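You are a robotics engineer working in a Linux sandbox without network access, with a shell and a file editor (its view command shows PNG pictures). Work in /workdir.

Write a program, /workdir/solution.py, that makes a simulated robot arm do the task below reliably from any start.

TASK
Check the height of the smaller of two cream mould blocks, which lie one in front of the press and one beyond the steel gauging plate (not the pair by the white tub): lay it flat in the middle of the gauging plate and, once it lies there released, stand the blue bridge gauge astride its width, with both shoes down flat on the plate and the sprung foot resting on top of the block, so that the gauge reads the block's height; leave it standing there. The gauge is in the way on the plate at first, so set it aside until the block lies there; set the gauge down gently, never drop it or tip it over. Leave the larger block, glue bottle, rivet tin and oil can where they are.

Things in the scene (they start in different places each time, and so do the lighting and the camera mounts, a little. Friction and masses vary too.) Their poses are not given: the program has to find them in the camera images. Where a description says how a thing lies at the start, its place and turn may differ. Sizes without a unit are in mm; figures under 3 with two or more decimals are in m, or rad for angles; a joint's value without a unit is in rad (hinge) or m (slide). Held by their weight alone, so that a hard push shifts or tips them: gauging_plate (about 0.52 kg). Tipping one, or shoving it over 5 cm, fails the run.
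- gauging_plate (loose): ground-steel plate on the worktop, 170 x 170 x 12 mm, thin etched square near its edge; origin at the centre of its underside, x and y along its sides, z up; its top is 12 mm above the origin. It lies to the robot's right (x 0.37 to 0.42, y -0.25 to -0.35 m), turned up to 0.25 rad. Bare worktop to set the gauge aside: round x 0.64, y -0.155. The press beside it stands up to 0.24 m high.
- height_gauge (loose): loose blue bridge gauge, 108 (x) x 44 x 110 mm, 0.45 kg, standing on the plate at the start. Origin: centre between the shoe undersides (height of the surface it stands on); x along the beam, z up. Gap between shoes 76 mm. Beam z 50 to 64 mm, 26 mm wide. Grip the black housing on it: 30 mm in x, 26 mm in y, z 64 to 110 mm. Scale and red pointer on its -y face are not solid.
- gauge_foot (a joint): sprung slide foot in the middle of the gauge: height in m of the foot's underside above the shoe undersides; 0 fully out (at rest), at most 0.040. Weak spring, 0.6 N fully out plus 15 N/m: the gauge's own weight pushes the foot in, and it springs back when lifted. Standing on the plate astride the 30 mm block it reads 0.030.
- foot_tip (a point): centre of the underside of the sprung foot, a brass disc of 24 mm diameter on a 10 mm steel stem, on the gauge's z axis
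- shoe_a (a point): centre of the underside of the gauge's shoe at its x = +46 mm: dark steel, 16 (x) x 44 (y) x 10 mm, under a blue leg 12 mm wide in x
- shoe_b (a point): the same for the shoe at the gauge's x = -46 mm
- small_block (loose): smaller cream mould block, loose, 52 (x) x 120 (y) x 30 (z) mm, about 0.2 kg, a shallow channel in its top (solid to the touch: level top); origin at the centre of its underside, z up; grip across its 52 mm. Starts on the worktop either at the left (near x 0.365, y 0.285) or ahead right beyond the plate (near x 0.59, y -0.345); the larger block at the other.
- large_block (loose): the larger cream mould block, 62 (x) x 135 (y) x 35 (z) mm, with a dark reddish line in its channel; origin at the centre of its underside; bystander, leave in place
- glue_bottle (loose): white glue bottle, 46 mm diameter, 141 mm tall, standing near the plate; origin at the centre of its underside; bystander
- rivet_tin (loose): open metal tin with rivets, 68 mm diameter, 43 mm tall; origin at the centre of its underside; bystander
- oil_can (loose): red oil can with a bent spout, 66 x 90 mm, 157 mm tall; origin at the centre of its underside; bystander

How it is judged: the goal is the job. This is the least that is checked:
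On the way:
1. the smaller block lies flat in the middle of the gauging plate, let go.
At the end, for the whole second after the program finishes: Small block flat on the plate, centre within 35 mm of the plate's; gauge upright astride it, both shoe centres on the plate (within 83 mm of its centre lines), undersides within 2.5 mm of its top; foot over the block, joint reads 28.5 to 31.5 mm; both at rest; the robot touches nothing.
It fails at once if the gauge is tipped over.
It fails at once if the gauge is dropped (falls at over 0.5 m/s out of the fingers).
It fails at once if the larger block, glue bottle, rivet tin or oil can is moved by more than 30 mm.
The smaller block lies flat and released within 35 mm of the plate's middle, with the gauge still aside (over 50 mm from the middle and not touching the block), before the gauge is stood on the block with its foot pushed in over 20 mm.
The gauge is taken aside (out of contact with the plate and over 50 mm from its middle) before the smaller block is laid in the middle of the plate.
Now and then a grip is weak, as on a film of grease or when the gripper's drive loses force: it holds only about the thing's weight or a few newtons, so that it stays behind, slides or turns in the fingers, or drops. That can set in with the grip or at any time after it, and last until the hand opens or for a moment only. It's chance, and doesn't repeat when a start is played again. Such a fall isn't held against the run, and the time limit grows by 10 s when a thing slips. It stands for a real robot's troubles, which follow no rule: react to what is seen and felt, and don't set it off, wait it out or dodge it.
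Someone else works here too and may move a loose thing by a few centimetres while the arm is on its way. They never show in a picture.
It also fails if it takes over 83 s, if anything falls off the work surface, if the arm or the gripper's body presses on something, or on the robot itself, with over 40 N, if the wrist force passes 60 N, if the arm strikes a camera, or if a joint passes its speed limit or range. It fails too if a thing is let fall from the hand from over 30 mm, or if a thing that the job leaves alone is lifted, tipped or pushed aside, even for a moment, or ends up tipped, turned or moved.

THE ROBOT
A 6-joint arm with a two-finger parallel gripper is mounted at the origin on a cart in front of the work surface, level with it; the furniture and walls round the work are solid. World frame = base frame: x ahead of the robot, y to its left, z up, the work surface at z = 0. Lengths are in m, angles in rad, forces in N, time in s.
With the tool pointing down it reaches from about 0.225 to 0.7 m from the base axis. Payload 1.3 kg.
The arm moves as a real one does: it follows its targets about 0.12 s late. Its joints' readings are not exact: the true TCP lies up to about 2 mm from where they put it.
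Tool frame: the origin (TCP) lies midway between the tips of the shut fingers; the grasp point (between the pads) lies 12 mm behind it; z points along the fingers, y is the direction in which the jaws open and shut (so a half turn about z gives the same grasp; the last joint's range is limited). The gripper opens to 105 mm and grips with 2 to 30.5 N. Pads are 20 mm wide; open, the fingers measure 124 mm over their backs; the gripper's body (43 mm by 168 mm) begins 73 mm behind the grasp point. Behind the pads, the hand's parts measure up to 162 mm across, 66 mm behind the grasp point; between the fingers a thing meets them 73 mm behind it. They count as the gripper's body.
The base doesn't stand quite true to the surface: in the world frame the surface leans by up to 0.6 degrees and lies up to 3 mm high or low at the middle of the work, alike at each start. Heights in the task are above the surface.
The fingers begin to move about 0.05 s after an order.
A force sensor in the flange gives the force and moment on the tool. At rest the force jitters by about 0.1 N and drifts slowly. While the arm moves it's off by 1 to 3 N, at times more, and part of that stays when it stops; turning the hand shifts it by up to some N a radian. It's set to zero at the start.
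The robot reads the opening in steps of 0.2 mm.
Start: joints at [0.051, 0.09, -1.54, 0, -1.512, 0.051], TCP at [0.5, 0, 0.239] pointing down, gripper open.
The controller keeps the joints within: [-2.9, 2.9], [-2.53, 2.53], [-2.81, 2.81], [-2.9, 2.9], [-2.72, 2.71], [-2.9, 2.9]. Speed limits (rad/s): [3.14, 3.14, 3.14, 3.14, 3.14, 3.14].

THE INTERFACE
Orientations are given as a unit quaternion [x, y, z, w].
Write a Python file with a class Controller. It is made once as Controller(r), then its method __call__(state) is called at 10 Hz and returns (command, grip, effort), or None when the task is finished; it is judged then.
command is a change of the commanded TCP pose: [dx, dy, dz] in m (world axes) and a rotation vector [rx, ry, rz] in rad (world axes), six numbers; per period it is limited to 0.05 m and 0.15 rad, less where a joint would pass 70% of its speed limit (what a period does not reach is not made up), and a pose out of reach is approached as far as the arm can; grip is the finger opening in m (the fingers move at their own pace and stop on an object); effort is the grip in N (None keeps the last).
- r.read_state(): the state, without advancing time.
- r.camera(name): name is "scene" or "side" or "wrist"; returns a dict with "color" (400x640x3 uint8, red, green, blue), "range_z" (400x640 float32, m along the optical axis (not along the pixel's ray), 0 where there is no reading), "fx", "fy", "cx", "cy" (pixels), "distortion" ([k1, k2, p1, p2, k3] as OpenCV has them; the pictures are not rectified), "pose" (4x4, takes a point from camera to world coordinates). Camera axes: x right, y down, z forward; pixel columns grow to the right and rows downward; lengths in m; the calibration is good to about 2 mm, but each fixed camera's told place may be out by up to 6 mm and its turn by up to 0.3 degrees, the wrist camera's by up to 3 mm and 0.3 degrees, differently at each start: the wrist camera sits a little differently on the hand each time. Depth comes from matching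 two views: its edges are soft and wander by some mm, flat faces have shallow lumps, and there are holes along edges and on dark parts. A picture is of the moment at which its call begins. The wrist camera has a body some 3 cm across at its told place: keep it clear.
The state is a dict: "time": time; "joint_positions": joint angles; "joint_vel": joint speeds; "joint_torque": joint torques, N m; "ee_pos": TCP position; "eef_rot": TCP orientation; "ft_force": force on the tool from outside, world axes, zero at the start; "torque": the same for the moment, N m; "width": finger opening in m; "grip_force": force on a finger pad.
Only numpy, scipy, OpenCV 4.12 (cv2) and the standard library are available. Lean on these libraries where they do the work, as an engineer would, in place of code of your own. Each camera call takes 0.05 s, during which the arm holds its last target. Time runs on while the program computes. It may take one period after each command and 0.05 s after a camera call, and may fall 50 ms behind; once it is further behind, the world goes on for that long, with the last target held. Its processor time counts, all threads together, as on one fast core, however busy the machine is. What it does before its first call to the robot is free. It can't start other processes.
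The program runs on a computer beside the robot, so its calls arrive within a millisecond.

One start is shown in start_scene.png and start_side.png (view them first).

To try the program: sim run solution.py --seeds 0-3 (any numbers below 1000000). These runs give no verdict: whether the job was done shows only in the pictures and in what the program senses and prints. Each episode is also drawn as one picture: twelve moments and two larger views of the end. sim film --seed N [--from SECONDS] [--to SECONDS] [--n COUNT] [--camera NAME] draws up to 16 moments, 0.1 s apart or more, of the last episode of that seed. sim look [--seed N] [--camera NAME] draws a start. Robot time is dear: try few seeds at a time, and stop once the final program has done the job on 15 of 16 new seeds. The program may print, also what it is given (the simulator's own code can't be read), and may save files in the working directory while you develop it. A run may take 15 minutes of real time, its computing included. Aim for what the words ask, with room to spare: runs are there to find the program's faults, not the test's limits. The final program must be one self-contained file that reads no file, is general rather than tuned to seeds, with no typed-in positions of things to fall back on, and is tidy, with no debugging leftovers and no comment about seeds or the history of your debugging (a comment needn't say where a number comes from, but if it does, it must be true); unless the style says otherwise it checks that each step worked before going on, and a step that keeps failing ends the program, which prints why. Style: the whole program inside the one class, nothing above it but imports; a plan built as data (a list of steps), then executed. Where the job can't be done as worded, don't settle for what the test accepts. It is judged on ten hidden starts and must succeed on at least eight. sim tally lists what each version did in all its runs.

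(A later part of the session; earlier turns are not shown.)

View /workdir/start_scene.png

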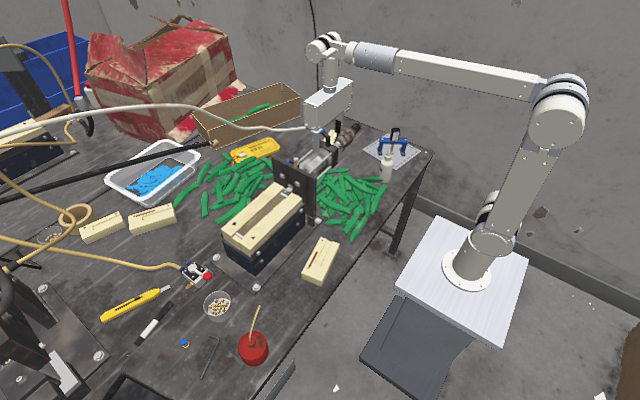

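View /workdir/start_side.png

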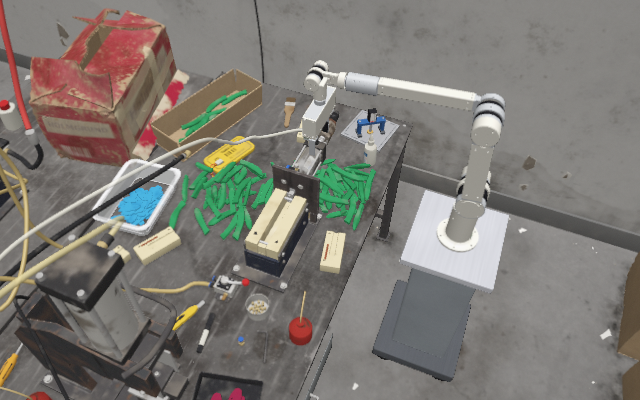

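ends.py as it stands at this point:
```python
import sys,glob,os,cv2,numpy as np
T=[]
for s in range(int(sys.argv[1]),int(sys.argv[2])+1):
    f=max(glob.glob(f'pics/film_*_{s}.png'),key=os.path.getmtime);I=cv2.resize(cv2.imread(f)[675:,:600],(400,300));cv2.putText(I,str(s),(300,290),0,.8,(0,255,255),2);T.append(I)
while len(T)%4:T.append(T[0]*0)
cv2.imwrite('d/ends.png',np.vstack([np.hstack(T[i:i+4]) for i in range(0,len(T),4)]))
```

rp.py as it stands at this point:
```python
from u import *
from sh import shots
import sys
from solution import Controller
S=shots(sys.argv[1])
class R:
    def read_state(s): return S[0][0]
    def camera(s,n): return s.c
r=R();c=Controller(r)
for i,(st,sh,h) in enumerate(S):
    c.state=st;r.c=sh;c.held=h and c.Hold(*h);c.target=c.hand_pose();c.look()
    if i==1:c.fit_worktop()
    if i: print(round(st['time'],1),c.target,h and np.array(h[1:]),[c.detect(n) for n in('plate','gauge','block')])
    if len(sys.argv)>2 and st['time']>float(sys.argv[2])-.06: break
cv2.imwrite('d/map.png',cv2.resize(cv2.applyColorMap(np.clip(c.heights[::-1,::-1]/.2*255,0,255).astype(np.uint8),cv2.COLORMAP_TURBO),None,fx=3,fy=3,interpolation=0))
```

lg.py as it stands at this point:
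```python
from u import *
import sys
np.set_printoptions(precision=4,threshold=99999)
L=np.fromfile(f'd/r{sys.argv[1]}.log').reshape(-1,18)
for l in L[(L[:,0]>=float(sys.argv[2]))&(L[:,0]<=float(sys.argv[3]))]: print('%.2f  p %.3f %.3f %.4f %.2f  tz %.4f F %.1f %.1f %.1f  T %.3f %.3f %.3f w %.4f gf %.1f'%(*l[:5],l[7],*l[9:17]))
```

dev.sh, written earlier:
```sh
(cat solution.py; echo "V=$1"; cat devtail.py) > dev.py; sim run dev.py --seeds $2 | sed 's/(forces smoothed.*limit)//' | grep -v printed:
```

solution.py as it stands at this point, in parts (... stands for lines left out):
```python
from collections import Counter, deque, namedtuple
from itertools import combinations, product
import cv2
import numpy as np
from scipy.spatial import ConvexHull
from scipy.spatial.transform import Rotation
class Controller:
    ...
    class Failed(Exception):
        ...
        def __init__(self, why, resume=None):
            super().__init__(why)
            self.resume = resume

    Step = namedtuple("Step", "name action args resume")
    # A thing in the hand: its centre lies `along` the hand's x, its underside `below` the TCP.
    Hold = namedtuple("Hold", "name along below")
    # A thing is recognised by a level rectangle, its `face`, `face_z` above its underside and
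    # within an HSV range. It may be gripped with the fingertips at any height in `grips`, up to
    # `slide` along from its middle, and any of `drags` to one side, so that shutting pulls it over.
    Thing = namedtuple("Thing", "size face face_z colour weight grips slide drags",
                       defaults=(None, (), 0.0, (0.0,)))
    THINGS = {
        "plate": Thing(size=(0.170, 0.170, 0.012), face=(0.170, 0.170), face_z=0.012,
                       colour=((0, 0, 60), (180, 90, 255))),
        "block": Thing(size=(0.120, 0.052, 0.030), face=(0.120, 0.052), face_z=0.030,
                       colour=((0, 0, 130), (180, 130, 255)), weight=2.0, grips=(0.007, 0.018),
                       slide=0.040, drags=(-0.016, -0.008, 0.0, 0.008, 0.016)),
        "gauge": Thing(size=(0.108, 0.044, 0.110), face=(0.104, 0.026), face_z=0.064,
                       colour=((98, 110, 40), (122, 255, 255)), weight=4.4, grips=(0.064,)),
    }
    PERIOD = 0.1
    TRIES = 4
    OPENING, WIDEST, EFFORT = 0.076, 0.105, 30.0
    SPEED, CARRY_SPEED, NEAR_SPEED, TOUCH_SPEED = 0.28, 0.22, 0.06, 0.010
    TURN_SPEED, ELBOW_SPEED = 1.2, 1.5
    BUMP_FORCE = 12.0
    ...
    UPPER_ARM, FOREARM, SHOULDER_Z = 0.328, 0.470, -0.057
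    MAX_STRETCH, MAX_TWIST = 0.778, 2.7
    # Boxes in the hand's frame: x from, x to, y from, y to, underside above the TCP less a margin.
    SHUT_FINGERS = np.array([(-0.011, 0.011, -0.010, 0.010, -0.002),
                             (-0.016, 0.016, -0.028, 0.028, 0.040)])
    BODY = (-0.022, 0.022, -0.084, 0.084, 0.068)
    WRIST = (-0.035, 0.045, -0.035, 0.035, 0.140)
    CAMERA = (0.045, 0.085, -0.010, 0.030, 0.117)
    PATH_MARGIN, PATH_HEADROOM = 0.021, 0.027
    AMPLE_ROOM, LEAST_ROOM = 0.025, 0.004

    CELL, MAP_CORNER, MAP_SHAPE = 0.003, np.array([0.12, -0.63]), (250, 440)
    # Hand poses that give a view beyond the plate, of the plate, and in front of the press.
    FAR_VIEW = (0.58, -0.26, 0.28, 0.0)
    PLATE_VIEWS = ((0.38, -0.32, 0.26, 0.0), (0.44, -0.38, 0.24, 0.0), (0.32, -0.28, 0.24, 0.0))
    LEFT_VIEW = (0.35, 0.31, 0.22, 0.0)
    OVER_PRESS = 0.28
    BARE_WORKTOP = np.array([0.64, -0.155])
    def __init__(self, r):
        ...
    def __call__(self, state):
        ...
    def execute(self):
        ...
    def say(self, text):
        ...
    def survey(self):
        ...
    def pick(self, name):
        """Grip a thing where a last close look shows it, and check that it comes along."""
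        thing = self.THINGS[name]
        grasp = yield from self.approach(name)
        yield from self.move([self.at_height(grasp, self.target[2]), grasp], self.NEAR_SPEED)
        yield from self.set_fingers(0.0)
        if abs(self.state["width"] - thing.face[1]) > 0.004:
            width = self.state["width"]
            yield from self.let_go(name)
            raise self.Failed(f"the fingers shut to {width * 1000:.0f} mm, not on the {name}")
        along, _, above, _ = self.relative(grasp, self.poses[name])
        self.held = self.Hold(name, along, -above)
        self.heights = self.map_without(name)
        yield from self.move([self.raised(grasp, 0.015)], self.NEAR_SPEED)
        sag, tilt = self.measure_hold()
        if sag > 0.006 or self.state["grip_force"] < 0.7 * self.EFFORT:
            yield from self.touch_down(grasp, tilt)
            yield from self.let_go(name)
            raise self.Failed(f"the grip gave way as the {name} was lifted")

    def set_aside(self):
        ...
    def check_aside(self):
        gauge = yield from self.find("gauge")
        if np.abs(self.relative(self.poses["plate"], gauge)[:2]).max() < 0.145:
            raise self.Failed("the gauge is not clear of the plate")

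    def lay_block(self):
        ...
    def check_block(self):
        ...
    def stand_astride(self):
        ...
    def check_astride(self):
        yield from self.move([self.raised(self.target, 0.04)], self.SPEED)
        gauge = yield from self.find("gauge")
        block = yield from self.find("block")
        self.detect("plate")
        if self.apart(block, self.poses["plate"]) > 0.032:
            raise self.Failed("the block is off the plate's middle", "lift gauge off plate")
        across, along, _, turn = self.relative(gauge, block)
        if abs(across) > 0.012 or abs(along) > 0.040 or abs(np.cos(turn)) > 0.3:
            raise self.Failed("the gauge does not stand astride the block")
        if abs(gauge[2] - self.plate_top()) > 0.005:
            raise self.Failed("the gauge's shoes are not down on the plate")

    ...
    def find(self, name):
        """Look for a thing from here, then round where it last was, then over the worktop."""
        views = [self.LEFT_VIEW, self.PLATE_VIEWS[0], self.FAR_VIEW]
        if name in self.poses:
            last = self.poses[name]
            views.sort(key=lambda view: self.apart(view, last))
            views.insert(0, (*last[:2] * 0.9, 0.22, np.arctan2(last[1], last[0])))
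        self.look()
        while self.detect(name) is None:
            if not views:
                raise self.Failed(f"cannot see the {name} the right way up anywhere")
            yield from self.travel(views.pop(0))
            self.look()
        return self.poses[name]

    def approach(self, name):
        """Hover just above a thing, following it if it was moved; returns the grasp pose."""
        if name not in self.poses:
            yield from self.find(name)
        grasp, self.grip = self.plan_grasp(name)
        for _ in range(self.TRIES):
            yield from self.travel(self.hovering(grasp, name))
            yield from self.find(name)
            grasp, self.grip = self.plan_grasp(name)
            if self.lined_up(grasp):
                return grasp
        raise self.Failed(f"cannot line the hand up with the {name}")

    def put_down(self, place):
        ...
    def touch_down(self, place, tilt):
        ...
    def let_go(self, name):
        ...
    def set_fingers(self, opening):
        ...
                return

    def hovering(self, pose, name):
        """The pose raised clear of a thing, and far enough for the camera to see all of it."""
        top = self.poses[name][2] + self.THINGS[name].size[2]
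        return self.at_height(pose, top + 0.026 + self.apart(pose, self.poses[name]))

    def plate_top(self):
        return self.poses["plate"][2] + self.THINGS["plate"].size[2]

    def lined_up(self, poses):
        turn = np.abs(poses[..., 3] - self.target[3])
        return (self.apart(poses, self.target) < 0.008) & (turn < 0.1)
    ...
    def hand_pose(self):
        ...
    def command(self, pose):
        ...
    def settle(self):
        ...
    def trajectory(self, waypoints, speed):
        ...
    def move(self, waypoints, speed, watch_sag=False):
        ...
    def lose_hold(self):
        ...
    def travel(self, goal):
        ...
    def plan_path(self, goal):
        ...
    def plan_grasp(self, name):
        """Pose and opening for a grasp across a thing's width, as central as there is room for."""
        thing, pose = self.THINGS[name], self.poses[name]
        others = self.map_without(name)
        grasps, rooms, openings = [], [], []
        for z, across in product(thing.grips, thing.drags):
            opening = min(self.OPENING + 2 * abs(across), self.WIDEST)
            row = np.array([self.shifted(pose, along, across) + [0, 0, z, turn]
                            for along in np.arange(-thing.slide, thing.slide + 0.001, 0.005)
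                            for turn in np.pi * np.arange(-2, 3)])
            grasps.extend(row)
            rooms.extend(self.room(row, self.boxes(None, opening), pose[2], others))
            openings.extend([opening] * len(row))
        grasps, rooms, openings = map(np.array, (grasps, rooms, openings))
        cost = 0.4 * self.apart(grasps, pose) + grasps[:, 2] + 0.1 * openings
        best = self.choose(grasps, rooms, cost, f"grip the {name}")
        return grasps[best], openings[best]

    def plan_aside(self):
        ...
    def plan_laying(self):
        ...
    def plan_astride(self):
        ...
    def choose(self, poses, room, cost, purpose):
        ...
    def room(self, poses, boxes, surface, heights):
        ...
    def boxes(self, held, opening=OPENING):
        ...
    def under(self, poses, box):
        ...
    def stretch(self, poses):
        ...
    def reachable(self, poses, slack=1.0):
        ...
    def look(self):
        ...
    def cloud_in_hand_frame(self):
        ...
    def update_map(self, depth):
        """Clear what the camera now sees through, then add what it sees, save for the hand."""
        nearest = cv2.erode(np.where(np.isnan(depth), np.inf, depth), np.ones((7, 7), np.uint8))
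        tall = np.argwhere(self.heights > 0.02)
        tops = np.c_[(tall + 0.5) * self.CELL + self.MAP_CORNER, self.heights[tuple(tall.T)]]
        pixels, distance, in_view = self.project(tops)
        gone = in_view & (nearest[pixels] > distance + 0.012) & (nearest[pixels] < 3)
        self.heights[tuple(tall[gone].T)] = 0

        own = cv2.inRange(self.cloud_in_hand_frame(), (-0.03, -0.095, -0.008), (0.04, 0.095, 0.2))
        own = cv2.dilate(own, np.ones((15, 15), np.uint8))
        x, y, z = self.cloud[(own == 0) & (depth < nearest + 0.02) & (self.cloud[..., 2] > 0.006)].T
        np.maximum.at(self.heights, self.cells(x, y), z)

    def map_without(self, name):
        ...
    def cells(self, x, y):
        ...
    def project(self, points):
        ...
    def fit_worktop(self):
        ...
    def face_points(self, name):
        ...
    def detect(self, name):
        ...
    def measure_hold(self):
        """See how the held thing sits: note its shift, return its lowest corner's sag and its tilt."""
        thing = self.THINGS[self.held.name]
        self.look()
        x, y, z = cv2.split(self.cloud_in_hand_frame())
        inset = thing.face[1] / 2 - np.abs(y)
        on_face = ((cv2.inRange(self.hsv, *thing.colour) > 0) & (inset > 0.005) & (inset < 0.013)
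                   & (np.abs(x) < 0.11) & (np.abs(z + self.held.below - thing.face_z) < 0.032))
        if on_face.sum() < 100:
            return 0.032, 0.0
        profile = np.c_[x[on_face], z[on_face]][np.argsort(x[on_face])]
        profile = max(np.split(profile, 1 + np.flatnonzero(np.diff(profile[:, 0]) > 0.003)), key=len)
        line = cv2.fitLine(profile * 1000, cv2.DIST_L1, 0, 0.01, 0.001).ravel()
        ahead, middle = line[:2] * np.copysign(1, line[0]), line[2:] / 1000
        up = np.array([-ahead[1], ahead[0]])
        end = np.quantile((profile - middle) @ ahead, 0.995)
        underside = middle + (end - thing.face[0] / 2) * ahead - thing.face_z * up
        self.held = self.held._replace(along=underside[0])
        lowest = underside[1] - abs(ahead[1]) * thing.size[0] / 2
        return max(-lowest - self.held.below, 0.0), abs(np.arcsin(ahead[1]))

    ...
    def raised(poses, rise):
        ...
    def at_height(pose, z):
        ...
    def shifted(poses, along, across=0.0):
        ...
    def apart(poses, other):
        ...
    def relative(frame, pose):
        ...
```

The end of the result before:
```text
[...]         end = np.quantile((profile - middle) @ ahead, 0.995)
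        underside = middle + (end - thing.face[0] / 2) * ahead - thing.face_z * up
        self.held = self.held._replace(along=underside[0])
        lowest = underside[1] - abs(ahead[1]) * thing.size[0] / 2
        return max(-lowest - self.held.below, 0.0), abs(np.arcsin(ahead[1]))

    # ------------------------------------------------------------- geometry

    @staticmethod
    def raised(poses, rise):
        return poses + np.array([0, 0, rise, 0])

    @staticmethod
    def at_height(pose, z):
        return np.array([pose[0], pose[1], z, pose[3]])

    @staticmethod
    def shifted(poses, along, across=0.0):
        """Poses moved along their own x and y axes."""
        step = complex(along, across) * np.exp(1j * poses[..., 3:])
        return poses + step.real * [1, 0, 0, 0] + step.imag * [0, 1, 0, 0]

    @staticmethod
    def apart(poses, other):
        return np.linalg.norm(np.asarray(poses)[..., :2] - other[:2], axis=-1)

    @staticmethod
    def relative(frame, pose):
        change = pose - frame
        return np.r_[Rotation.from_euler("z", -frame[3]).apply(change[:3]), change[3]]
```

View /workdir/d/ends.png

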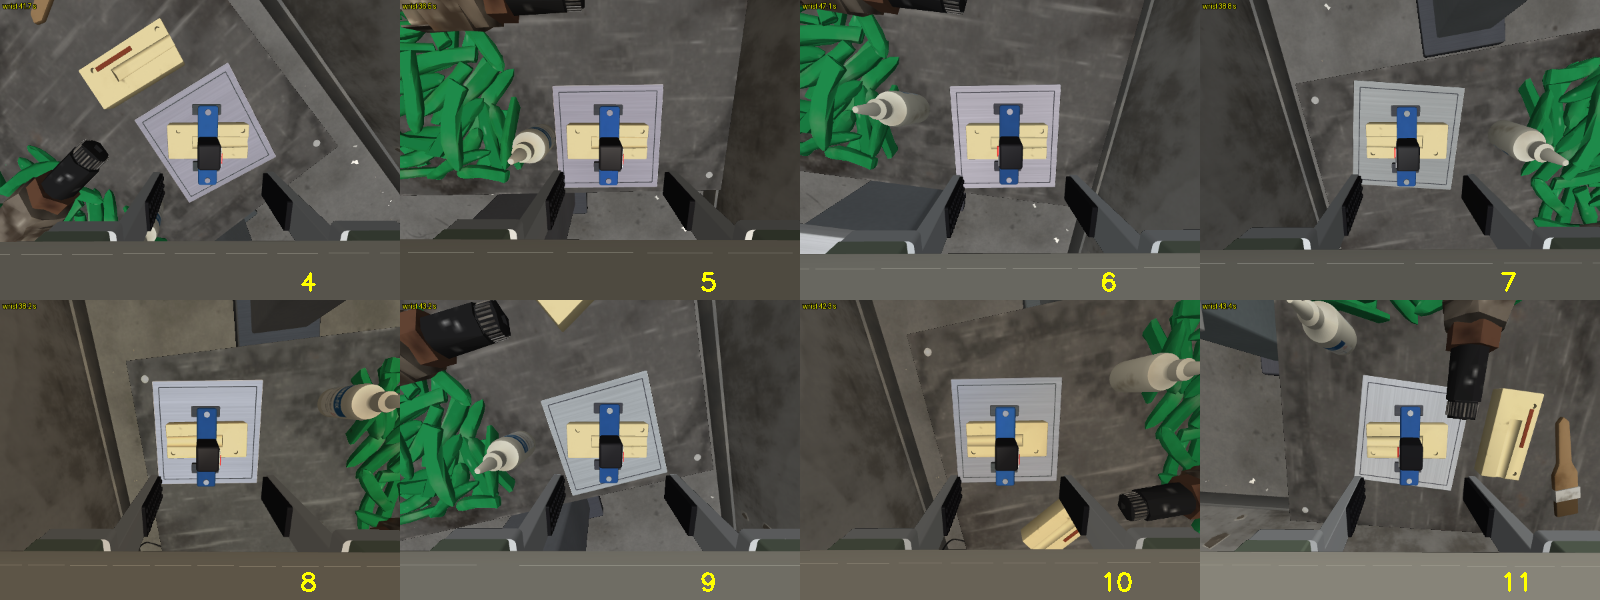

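```bash
cd /workdir; cat ph.py - > p5.py <<'E'
rep('''        if np.abs(self.relative(self.poses["plate"], gauge)[:2]).max() < 0.145:
''','''        overlap, _ = cv2.rotatedRectangleIntersection(self.footprint("gauge", 0.002),
                                                      self.footprint("plate", 0.002))
        if overlap != cv2.INTERSECT_NONE:
''')
rep('''        gauge = yield from self.find("gauge")
        overlap''','''        yield from self.find("gauge")
        overlap''')
fn('map_without','''
    def footprint(self, name, margin):
        """A thing's outline and a margin round it, as a turned rectangle in map cells."""
        pose = self.poses[name]
        size = (np.array(self.THINGS[name].size[:2]) + 2 * margin) / self.CELL
        return (pose[:2] - self.MAP_CORNER) / self.CELL, size, np.degrees(pose[3])

    def map_without(self, name):
        base = self.poses[name][2]
        outline = cv2.boxPoints(self.footprint(name, 0.016))[:, ::-1].astype(np.int32)
        inside = cv2.fillConvexPoly(np.zeros(self.MAP_SHAPE, np.uint8), outline, 1) > 0
        own = inside & (self.heights < base + self.THINGS[name].size[2] + 0.012)
        return np.where(own, np.float32(base), self.heights)
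''')
rep('''            last = self.poses[name]
            views.sort(key=lambda view: self.apart(view, last))
            views.insert(0, (*last[:2] * 0.9, 0.22, np.arctan2(last[1], last[0])))
''','''            views.sort(key=lambda view: self.apart(view, self.poses[name]))
            views.insert(0, self.view_of(name))
''')
rep('''        grasp, self.grip = self.plan_grasp(name)
        for _''','''        try:
            grasp, self.grip = self.plan_grasp(name)
        except self.Failed:  # its pose or the map may be out of date
            yield from self.travel(self.view_of(name))
            yield from self.find(name)
            grasp, self.grip = self.plan_grasp(name)
        for _''')
rep('''    def plate_top(''','''    def view_of(self, name):
        """A hand pose that puts the camera well above where a thing was last known to be."""
        x, y = self.poses[name][:2]
        heading = np.arctan2(y, x)
        return max(x - 0.05 * np.cos(heading), 0.30), y - 0.05 * np.sin(heading), 0.22, heading

    def plate_top(''')
rep("self.plate_top()) > 0.005:\n            raise self.Failed(\"the gauge's shoes are not down on the plate\")\n","""self.plate_top()) > 0.0025:
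            raise self.Failed("the gauge's shoes are not down on the plate")
        height = block[2] + self.THINGS["block"].face_z - gauge[2]
        self.say(f"by the camera, the block's top is {height * 1000:.1f} mm above the shoes")
""")
rep('''        profile = max(np.split(profile, 1 + np.flatnonzero(np.diff(profile[:, 0]) > 0.003)), key=len)
''','''        gaps = 1 + np.flatnonzero(np.diff(profile[:, 0]) > 0.003)
        profile = max(np.split(profile, gaps), key=len)
''')
rep("See how the held thing sits: note its shift, return its lowest corner's sag and its tilt.","Note how the held thing has shifted; return its lowest corner's sag and its tilt.")
rep('''        heading = np.arctan2(y, x)
        return max(x - 0.05 * np.cos(heading), 0.30), y - 0.05 * np.sin(heading), 0.22, heading
''','''        view = self.shifted(np.array([[max(x, 0.35), y, 0.22, np.arctan2(y, x)]]), -0.05)
        clear = max(self.heights[self.under(view, box)].max() - box[4] for box in self.boxes(None))
        return self.at_height(view[0], max(view[0, 2], clear + self.PATH_HEADROOM))
''')
open('solution.py','w').write(s)
E
python3 p5.py; awk 'length>100' solution.py; rm d/r*; sed -i 's/o\[0\]>.004/o[0]>.006/' devtail.py; sh dev.sh 0 100-107 | grep -v drawn
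```

```text
seed 100: ran (44.8 s, 0.05 s of it while the program computed)
  peaks : {'wrist_N': 6.11, 'joint_speed': 0.38}
    key 15159330
      2.9 s     det block None look 0.009
      6.9 s     sag 0.0143 tilt 0.005 along 0.0002 gf 18.0
      9.4 s     touch dz -0.0075 F [2.9773 0.344  2.188 ]
     11.2 s  lift gauge off plate: the grip gave way as the gauge was lifted
     30.1 s     det plate None look 0.012
     43.4 s  by the camera, the block's top is 29.7 mm above the shoes
     43.4 s  check gauge astride: done
    END block/plate [ 0.0024 -0.0024  0.0116  1.5612] block/gauge [-0.0009 -0.0001 -0.0003  1.5642]
seed 101: ran (42.0 s)
  peaks : {'wrist_N': 7.92, 'joint_speed': 0.42}
    key 15159291
     40.6 s  by the camera, the block's top is 29.6 mm above the shoes
     40.6 s  check gauge astride: done
    END block/plate [-0.0007 -0.0028  0.0116 -0.001 ] block/gauge [-0.0012  0.0006 -0.0004  1.5578]
seed 102: ran (39.45 s)
  peaks : {'wrist_N': 6.61, 'joint_speed': 0.38}; upsets: ['small_block was moved 26 mm at 5.6 s']
    key 15159287
      2.9 s     det block None look 0.013
     15.3 s     grip the block [ 0.6343 -0.2443  0.0159  0.9146] room 0.008
     16.5 s     grip the block [ 0.6376 -0.2404  0.016   0.9196] room 0.010
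     21.9 s     det plate None look 0.007
     38.0 s  by the camera, the block's top is 29.7 mm above the shoes
     38.0 s  check gauge astride: done
    END block/plate [-0.0015 -0.003   0.0115 -0.0001] block/gauge [-0.0004  0.0007 -0.0003  1.5721]
seed 103: ran (39.6 s, 0.05 s of it while the program computed)
  peaks : {'wrist_N': 7.15, 'joint_speed': 0.36}; upsets: ['small_block was moved 18 mm at 8.2 s']
    key 15159340
      2.9 s     det block None look 0.011
     14.6 s     grip the block [ 0.6348 -0.2585  0.0058 -2.1011] room 0.010
     38.2 s  by the camera, the block's top is 29.7 mm above the shoes
     38.2 s  check gauge astride: done
    END block/plate [-0.0013 -0.0004  0.0119  1.5663] block/gauge [-0.0033 -0.0006 -0.0003  1.5697]
seed 104: ran (38.25 s)
  peaks : {'wrist_N': 6.61, 'joint_speed': 0.41}
    key 15204932
      2.9 s     det block None look 0.012
     36.9 s  by the camera, the block's top is 29.9 mm above the shoes
     36.9 s  check gauge astride: done
    END block/plate [-0.0007 -0.0022  0.0118 -0.01  ] block/gauge [-0.0019  0.0034 -0.0001  1.5646]
seed 105: ran (38.25 s, 0.05 s of it while the program computed)
  peaks : {'wrist_N': 7.63, 'joint_speed': 0.47}; upsets: ['small_block was moved 29 mm at 4.7 s']
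    key 15205901
      2.9 s     det block None look 0.014
     15.2 s     grip the block [ 0.6068 -0.3161  0.0084 -1.0458] room 0.010
     15.8 s     grip the block [ 0.6068 -0.3167  0.0083 -1.0509] room 0.008
     36.9 s  by the camera, the block's top is 29.7 mm above the shoes
     36.9 s  check gauge astride: done
    END block/plate [-0.0024 -0.0002  0.0115 -0.0061] block/gauge [-0.0023  0.0028 -0.0003  1.5609]
seed 106: ran (41.3 s, 0.05 s of it while the program computed)
  peaks : {'wrist_N': 6.17, 'joint_speed': 0.35}
    key 15208209
     39.9 s  by the camera, the block's top is 29.7 mm above the shoes
     39.9 s  check gauge astride: done
    END block/plate [-0.0013 -0.0031  0.0117 -0.0024] block/gauge [ 0.0005  0.0009 -0.0003  1.5778]
seed 107: ran (40.3 s, 0.05 s of it while the program computed)
  peaks : {'wrist_N': 7.64, 'joint_speed': 0.34}
    key 15219189
      2.9 s     det block None look 0.013
     13.6 s     grip the block [ 0.6357 -0.2295  0.0082 -1.9585] room 0.004
     15.8 s     grip the block [ 0.6366 -0.225   0.0073 -1.9636] room 0.004
     38.9 s  by the camera, the block's top is 29.8 mm above the shoes
     38.9 s  check gauge astride: done
    END block/plate [ 0.0044 -0.0035  0.0114  3.0022] block/gauge [-0.0013  0.0012 -0.0002  1.5698]
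8 run
```

```bash
cd /workdir; python3 ends.py 100 107; cat >> rp.py <<'E'
if len(sys.argv)>2:
    g,op=c.plan_grasp('block');M=c.map_without('block');print('G',g,op,c.relative(g,c.poses['block']),[c.room(g[None],[b],c.poses['block'][2],M).round(3) for b in c.boxes(None,op)])
    I=cv2.applyColorMap(np.clip(c.heights/.2*255,0,255).astype(np.uint8),cv2.COLORMAP_TURBO)
    for b in c.boxes(None,op): I[c.under(g[None],b)]=255
    cv2.imwrite(f'd/g{sys.argv[1]}.png',cv2.resize(I[100:220,60:200][::-1,::-1],None,fx=4,fy=4,interpolation=0))
E
python3 rp.py 15219189 15.8 | tail -3; python3 rp.py 15159287 16.5 | tail -1;python3 rp.py 15205901 15.8 | tail -1; python3 -c "
import cv2,numpy as np;cv2.imwrite('d/map.png',np.hstack([cv2.imread(f'd/g{k}.png') for k in (15219189,15159287,15205901)]))"; python3 lg.py 15219189 15.8 19 | awk 'NR%2'
```

View /workdir/d/map.png

View /workdir/d/ends.png

```text
13.6 [ 0.7157 -0.14    0.1398 -0.5   ] None [None, array([ 0.715 , -0.1393,  0.0006, -0.5018]), None]
15.8 [ 0.637  -0.2295  0.094  -1.958 ] None [None, None, array([ 0.6084, -0.2512,  0.0003,  1.178 ])]
G [ 0.6366 -0.225   0.0073 -1.9636] 0.105 [ 0.035  -0.016  -0.007   3.1416] [array([0.027]), array([0.009]), array([0.004]), array([0.042]), array([0.062])]
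G [ 0.6376 -0.2404  0.016   0.9196] 0.076 [-0.03   0.    -0.018  0.   ] [array([0.01]), array([0.028]), array([0.01]), array([0.048]), array([0.085])]
G [ 0.6068 -0.3167  0.0083 -1.0509] 0.076 [ 0.     0.    -0.007  0.   ] [array([0.008]), array([0.065]), array([0.059]), array([0.047]), array([0.128])]
15.90  p 0.637 -0.230 0.0931 -1.96  tz 0.0883 F -3.4 1.5 0.3  T -0.015 -0.056 0.174 w 0.1049 gf 0.0
16.10  p 0.637 -0.229 0.0899 -1.96  tz 0.0778 F -4.3 0.9 0.2  T -0.020 -0.064 0.161 w 0.1049 gf 0.0
16.30  p 0.637 -0.226 0.0795 -1.96  tz 0.0658 F -4.2 0.9 -0.0  T -0.011 -0.048 0.187 w 0.1049 gf 0.0
16.50  p 0.637 -0.225 0.0673 -1.96  tz 0.0538 F -3.4 2.1 0.6  T -0.032 -0.071 0.169 w 0.1049 gf 0.0
16.70  p 0.637 -0.225 0.0555 -1.96  tz 0.0418 F -4.0 1.3 0.3  T -0.014 -0.051 0.169 w 0.1049 gf 0.0
16.90  p 0.637 -0.225 0.0435 -1.96  tz 0.0298 F -3.0 0.8 -0.2  T -0.011 -0.052 0.166 w 0.1049 gf 0.0
17.10  p 0.637 -0.225 0.0315 -1.96  tz 0.0178 F -4.2 1.5 1.0  T -0.017 -0.067 0.173 w 0.1049 gf 0.0
17.30  p 0.637 -0.225 0.0196 -1.96  tz 0.0088 F -3.7 1.5 0.6  T -0.028 -0.069 0.184 w 0.1049 gf 0.0
17.50  p 0.637 -0.225 0.0104 -1.96  tz 0.0073 F -4.2 1.0 -0.1  T -0.027 -0.058 0.158 w 0.1049 gf 0.0
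17.70  p 0.637 -0.225 0.0086 -1.96  tz 0.0073 F -3.6 1.5 0.1  T -0.013 -0.054 0.170 w 0.1000 gf 0.0
17.90  p 0.637 -0.225 0.0085 -1.96  tz 0.0073 F -4.5 1.8 0.3  T 0.034 0.005 0.176 w 0.0578 gf 0.2
18.10  p 0.637 -0.225 0.0085 -1.96  tz 0.0093 F -3.8 1.1 -0.0  T -0.054 -0.007 0.213 w 0.0540 gf 28.4
18.30  p 0.637 -0.225 0.0085 -1.96  tz 0.0183 F -3.2 1.7 -0.4  T -0.066 -0.218 0.199 w 0.0540 gf 28.4
18.50  p 0.634 -0.224 0.0120 -1.96  tz 0.0223 F -3.4 1.9 -2.9  T 0.023 -0.112 0.171 w 0.0540 gf 28.4
18.70  p 0.636 -0.224 0.0210 -1.96  tz 0.0296 F -4.0 1.9 -1.3  T 0.047 -0.124 0.186 w 0.0540 gf 28.4
19.00  p 0.636 -0.224 0.0298 -1.96  tz 0.0711 F -4.1 1.6 -2.6  T 0.044 -0.101 0.149 w 0.0540 gf 28.4
```

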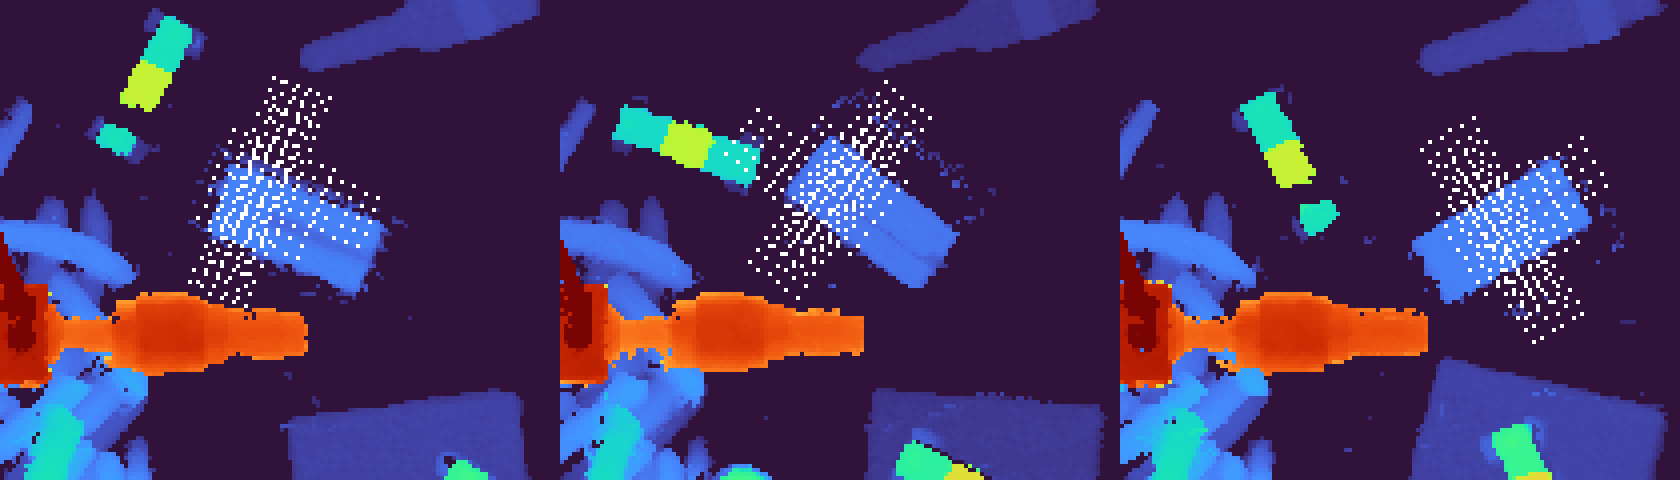

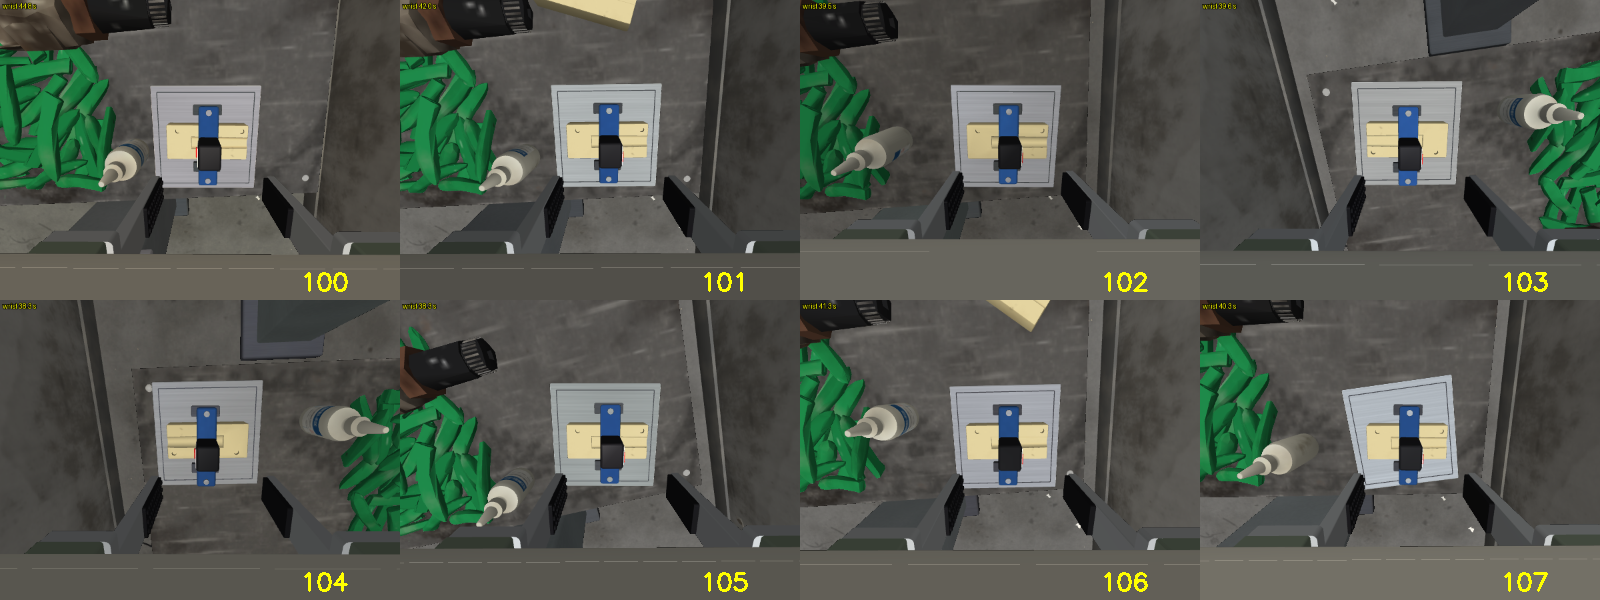

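```bash
cd /workdir; cat ph.py - > p6.py <<'E'
rep('''        x, y, z = self.cloud[(own == 0) & (depth < nearest + 0.02) & (self.cloud[..., 2] > 0.006)].T
        np.maximum.at(self.heights, self.cells(x, y), z)
''','''        x, y, z = self.cloud[(own == 0) & (depth < nearest + 0.02) & (self.cloud[..., 2] > -0.02)].T
        fresh = np.full_like(self.heights, -np.inf)
        np.maximum.at(fresh, self.cells(x, y), z)
        # A tall cell may be an overhang that the camera is looking under, so only low ones sink.
        replace = (fresh > self.heights) | (np.isfinite(fresh) & (self.heights < 0.04))
        self.heights[replace] = fresh[replace]
''')
rep("(-0.016, -0.008, 0.0, 0.008, 0.016)","(-0.018, -0.009, 0.0, 0.009, 0.018)")
rep("0.025, 0.004","0.025, 0.002")
open('solution.py','w').write(s)
E
python3 p6.py; python3 rp.py 15219189 15.8 | tail -1; python3 rp.py 15159287 16.5 | tail -1;python3 rp.py 15205901 15.8 | tail -1
sim run solution.py --seeds 200-207 > o1.txt; sed 's/(forces smoothed.*limit)//' o1.txt | grep -v -e printed -e drawn -e ': done'; python3 ends.py 200 207
```

View /workdir/d/ends.png

```text
G [ 0.6384 -0.2257  0.0073 -1.9636] 0.105 [ 0.035  -0.018  -0.007   3.1416] [array([0.029]), array([0.009]), array([0.007]), array([0.045]), array([0.065])]
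G [ 0.6458 -0.2593  0.005   0.9196] 0.105 [-0.02   0.018 -0.007  0.   ] [array([0.029]), array([0.024]), array([0.018]), array([0.056]), array([0.098])]
G [ 0.6068 -0.3167  0.0083 -1.0509] 0.076 [ 0.     0.    -0.007  0.   ] [array([0.062]), array([0.065]), array([0.059]), array([0.047]), array([0.128])]
seed 200: ran (41.1 s, 0.05 s of it while the program computed)
  peaks : {'wrist_N': 5.64, 'joint_speed': 0.46}
     39.7 s  by the camera, the block's top is 29.9 mm above the shoes
seed 201: ran (41.7 s, 0.05 s of it while the program computed)
  peaks : {'wrist_N': 6.77, 'joint_speed': 0.42}
     40.3 s  by the camera, the block's top is 29.9 mm above the shoes
seed 202: ran (41.6 s, 0.05 s of it while the program computed)
  peaks : {'wrist_N': 6.31, 'joint_speed': 0.5}
     40.2 s  by the camera, the block's top is 29.8 mm above the shoes
seed 203: ran (43.96 s, 0.06 s of it while the program computed)
  peaks : {'wrist_N': 5.47, 'joint_speed': 0.4}; upsets: ['small_block was moved 23 mm at 16.3 s']
     42.6 s  by the camera, the block's top is 29.6 mm above the shoes
seed 204: ran (41.55 s)
  peaks : {'wrist_N': 6.4, 'joint_speed': 0.42}
     40.1 s  by the camera, the block's top is 29.8 mm above the shoes
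seed 205: ran (44.05 s)
  peaks : {'wrist_N': 7.04, 'joint_speed': 0.49}; upsets: ['small_block was moved 21 mm at 17.1 s']
     42.6 s  by the camera, the block's top is 29.8 mm above the shoes
seed 206: ran (44.25 s, 0.05 s of it while the program computed)
  peaks : {'wrist_N': 6.68, 'joint_speed': 0.47}; upsets: ['small_block was moved 22 mm at 17.8 s']
     42.9 s  by the camera, the block's top is 29.9 mm above the shoes
seed 207: ran (43.75 s, 0.05 s of it while the program computed)
  peaks : {'wrist_N': 7.36, 'joint_speed': 0.4}; upsets: ['small_block was moved 16 mm at 16.3 s']
     42.4 s  by the camera, the block's top is 29.7 mm above the shoes
8 run
```

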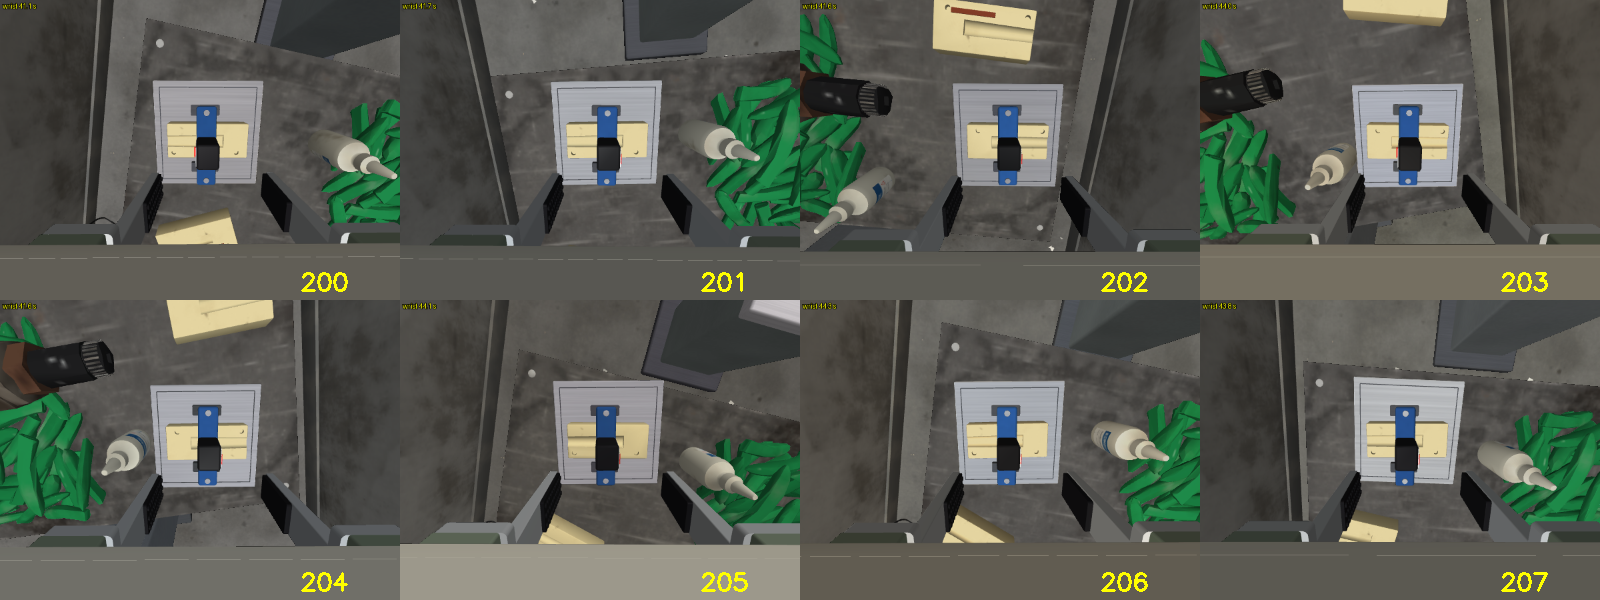

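```bash
cd /workdir; sim run solution.py --seeds 208-215 > o2.txt; sed 's/(forces smoothed.*limit)//' o2.txt | grep -v -e printed -e drawn -e ': done'; python3 ends.py 208 215; sim tally | tail -20
```

View /workdir/d/ends.png

```text
seed 208: ran (37.9 s, 0.05 s of it while the program computed)
  peaks : {'wrist_N': 6.75, 'joint_speed': 0.43}
     36.5 s  by the camera, the block's top is 29.8 mm above the shoes
seed 209: ran (37.2 s, 0.05 s of it while the program computed)
  peaks : {'wrist_N': 6.77, 'joint_speed': 0.4}
     35.8 s  by the camera, the block's top is 29.8 mm above the shoes
seed 210: ran (37.55 s)
  peaks : {'wrist_N': 6.62, 'joint_speed': 0.38}; upsets: ['small_block was moved 23 mm at 7.5 s']
     36.1 s  by the camera, the block's top is 29.4 mm above the shoes
seed 211: ran (36.2 s)
  peaks : {'wrist_N': 5.43, 'joint_speed': 0.41}; upsets: ['small_block was moved 22 mm at 5.1 s']
     34.8 s  by the camera, the block's top is 29.6 mm above the shoes
seed 212: ran (41.8 s)
  peaks : {'wrist_N': 6.17, 'joint_speed': 0.49}
     40.4 s  by the camera, the block's top is 29.7 mm above the shoes
seed 213: ran (35.4 s)
  peaks : {'wrist_N': 6.31, 'joint_speed': 0.45}
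     34.0 s  by the camera, the block's top is 29.7 mm above the shoes
seed 214: ran (38.35 s, 0.05 s of it while the program computed)
  peaks : {'wrist_N': 6.54, 'joint_speed': 0.37}; upsets: ['small_block was moved 24 mm at 5.1 s']
     37.0 s  by the camera, the block's top is 29.9 mm above the shoes
seed 215: ran (36.25 s, 0.05 s of it while the program computed)
  peaks : {'wrist_N': 6.65, 'joint_speed': 0.48}; upsets: ['small_block was moved 25 mm at 3.6 s']
     34.9 s  by the camera, the block's top is 29.9 mm above the shoes
8 run
version 1, e0.py: 1 runs, on seeds 0; peak wrist force 0 N, highest fall 0 mm, largest shift of a thing to be left alone 0 mm
version 2, e1.py: 4 runs, on seeds 0-3; peak wrist force 1 N, highest fall 0 mm, largest shift of a thing to be left alone 0 mm
version 3, e2.py: 12 runs, on seeds 4-15; peak wrist force 1 N, highest fall 0 mm, largest shift of a thing to be left alone 0 mm
version 4, dev.py: 1 runs, on seeds 0; peak wrist force 6 N, highest fall 0 mm, largest shift of a thing to be left alone 0 mm
version 5, dev.py: 4 runs, on seeds 0-3; peak wrist force 8 N, highest fall 0 mm, largest shift of a thing to be left alone 0 mm
version 6, dev.py: 1 runs, on seeds 1; peak wrist force 8 N, highest fall 0 mm, largest shift of a thing to be left alone 0 mm
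version 7, dev.py: 3 runs, on seeds 3-5; peak wrist force 12 N, highest fall 0 mm, largest shift of a thing to be left alone 0 mm
version 8, dev.py: 8 runs, on seeds 4-11; peak wrist force 8 N, highest fall 0 mm, largest shift of a thing to be left alone 0 mm
version 9, dev.py: 8 runs, on seeds 100-107; peak wrist force 8 N, highest fall 0 mm, largest shift of a thing to be left alone 0 mm
version 10, solution.py as it stands: 16 runs, on seeds 200-215; peak wrist force 7 N, highest fall 0 mm, largest shift of a thing to be left alone 1 mm
```

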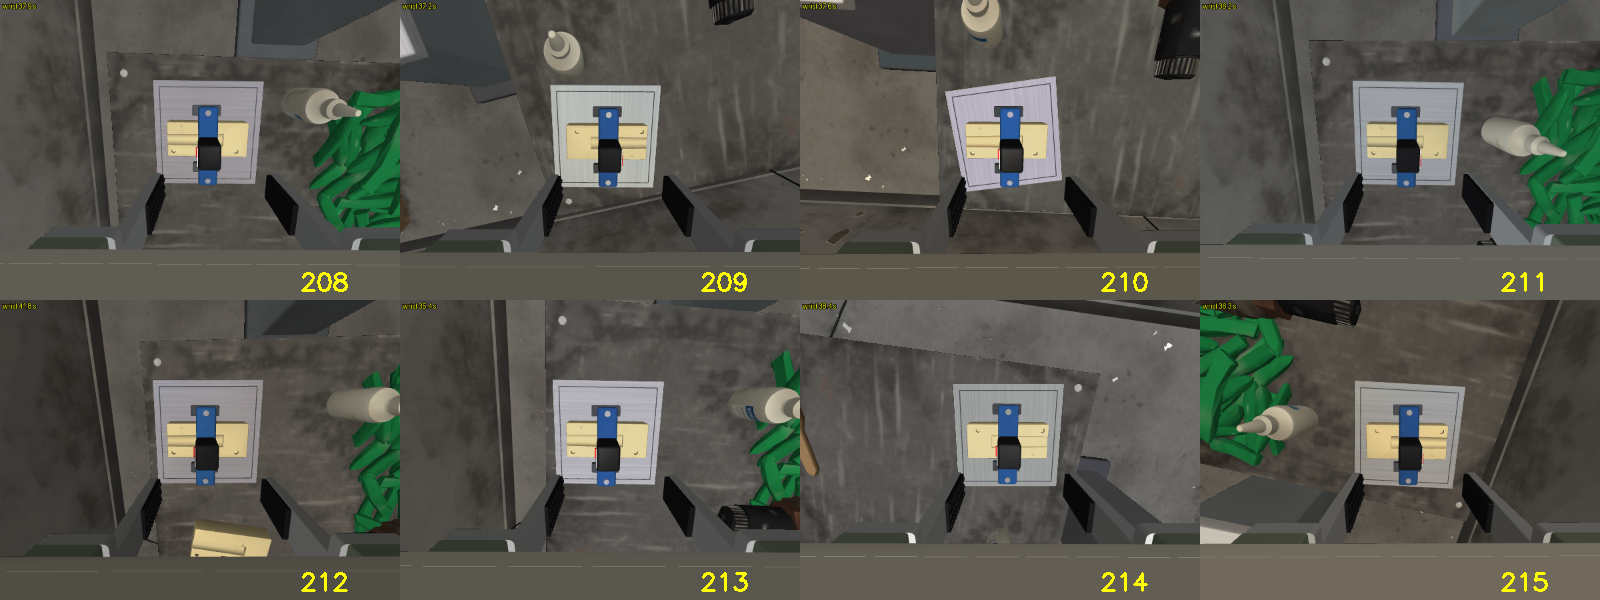

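```bash
cd /workdir; cat o1.txt o2.txt | grep -c 'check gauge astride: done'; grep -n -i -E 'seed|debug|open\(|pickle' solution.py; grep -n '^[^ ]' solution.py; sim tally | tail -1; rm -rf d __pycache__ a?.py p?.py e?.py dev.py devtail.py dev.sh off.py rp.py lg.py sh.py u.py ends.py; ls
```

```text
16
1:from collections import Counter, deque, namedtuple
2:from itertools import combinations, product
4:import cv2
5:import numpy as np
6:from scipy.spatial import ConvexHull
7:from scipy.spatial.transform import Rotation
10:class Controller:
version 10, solution.py as it stands: 16 runs, on seeds 200-215; peak wrist force 7 N, highest fall 0 mm, largest shift of a thing to be left alone 1 mm
o1.txt
o2.txt
pics
solution.py
start_scene.png
start_side.png
```

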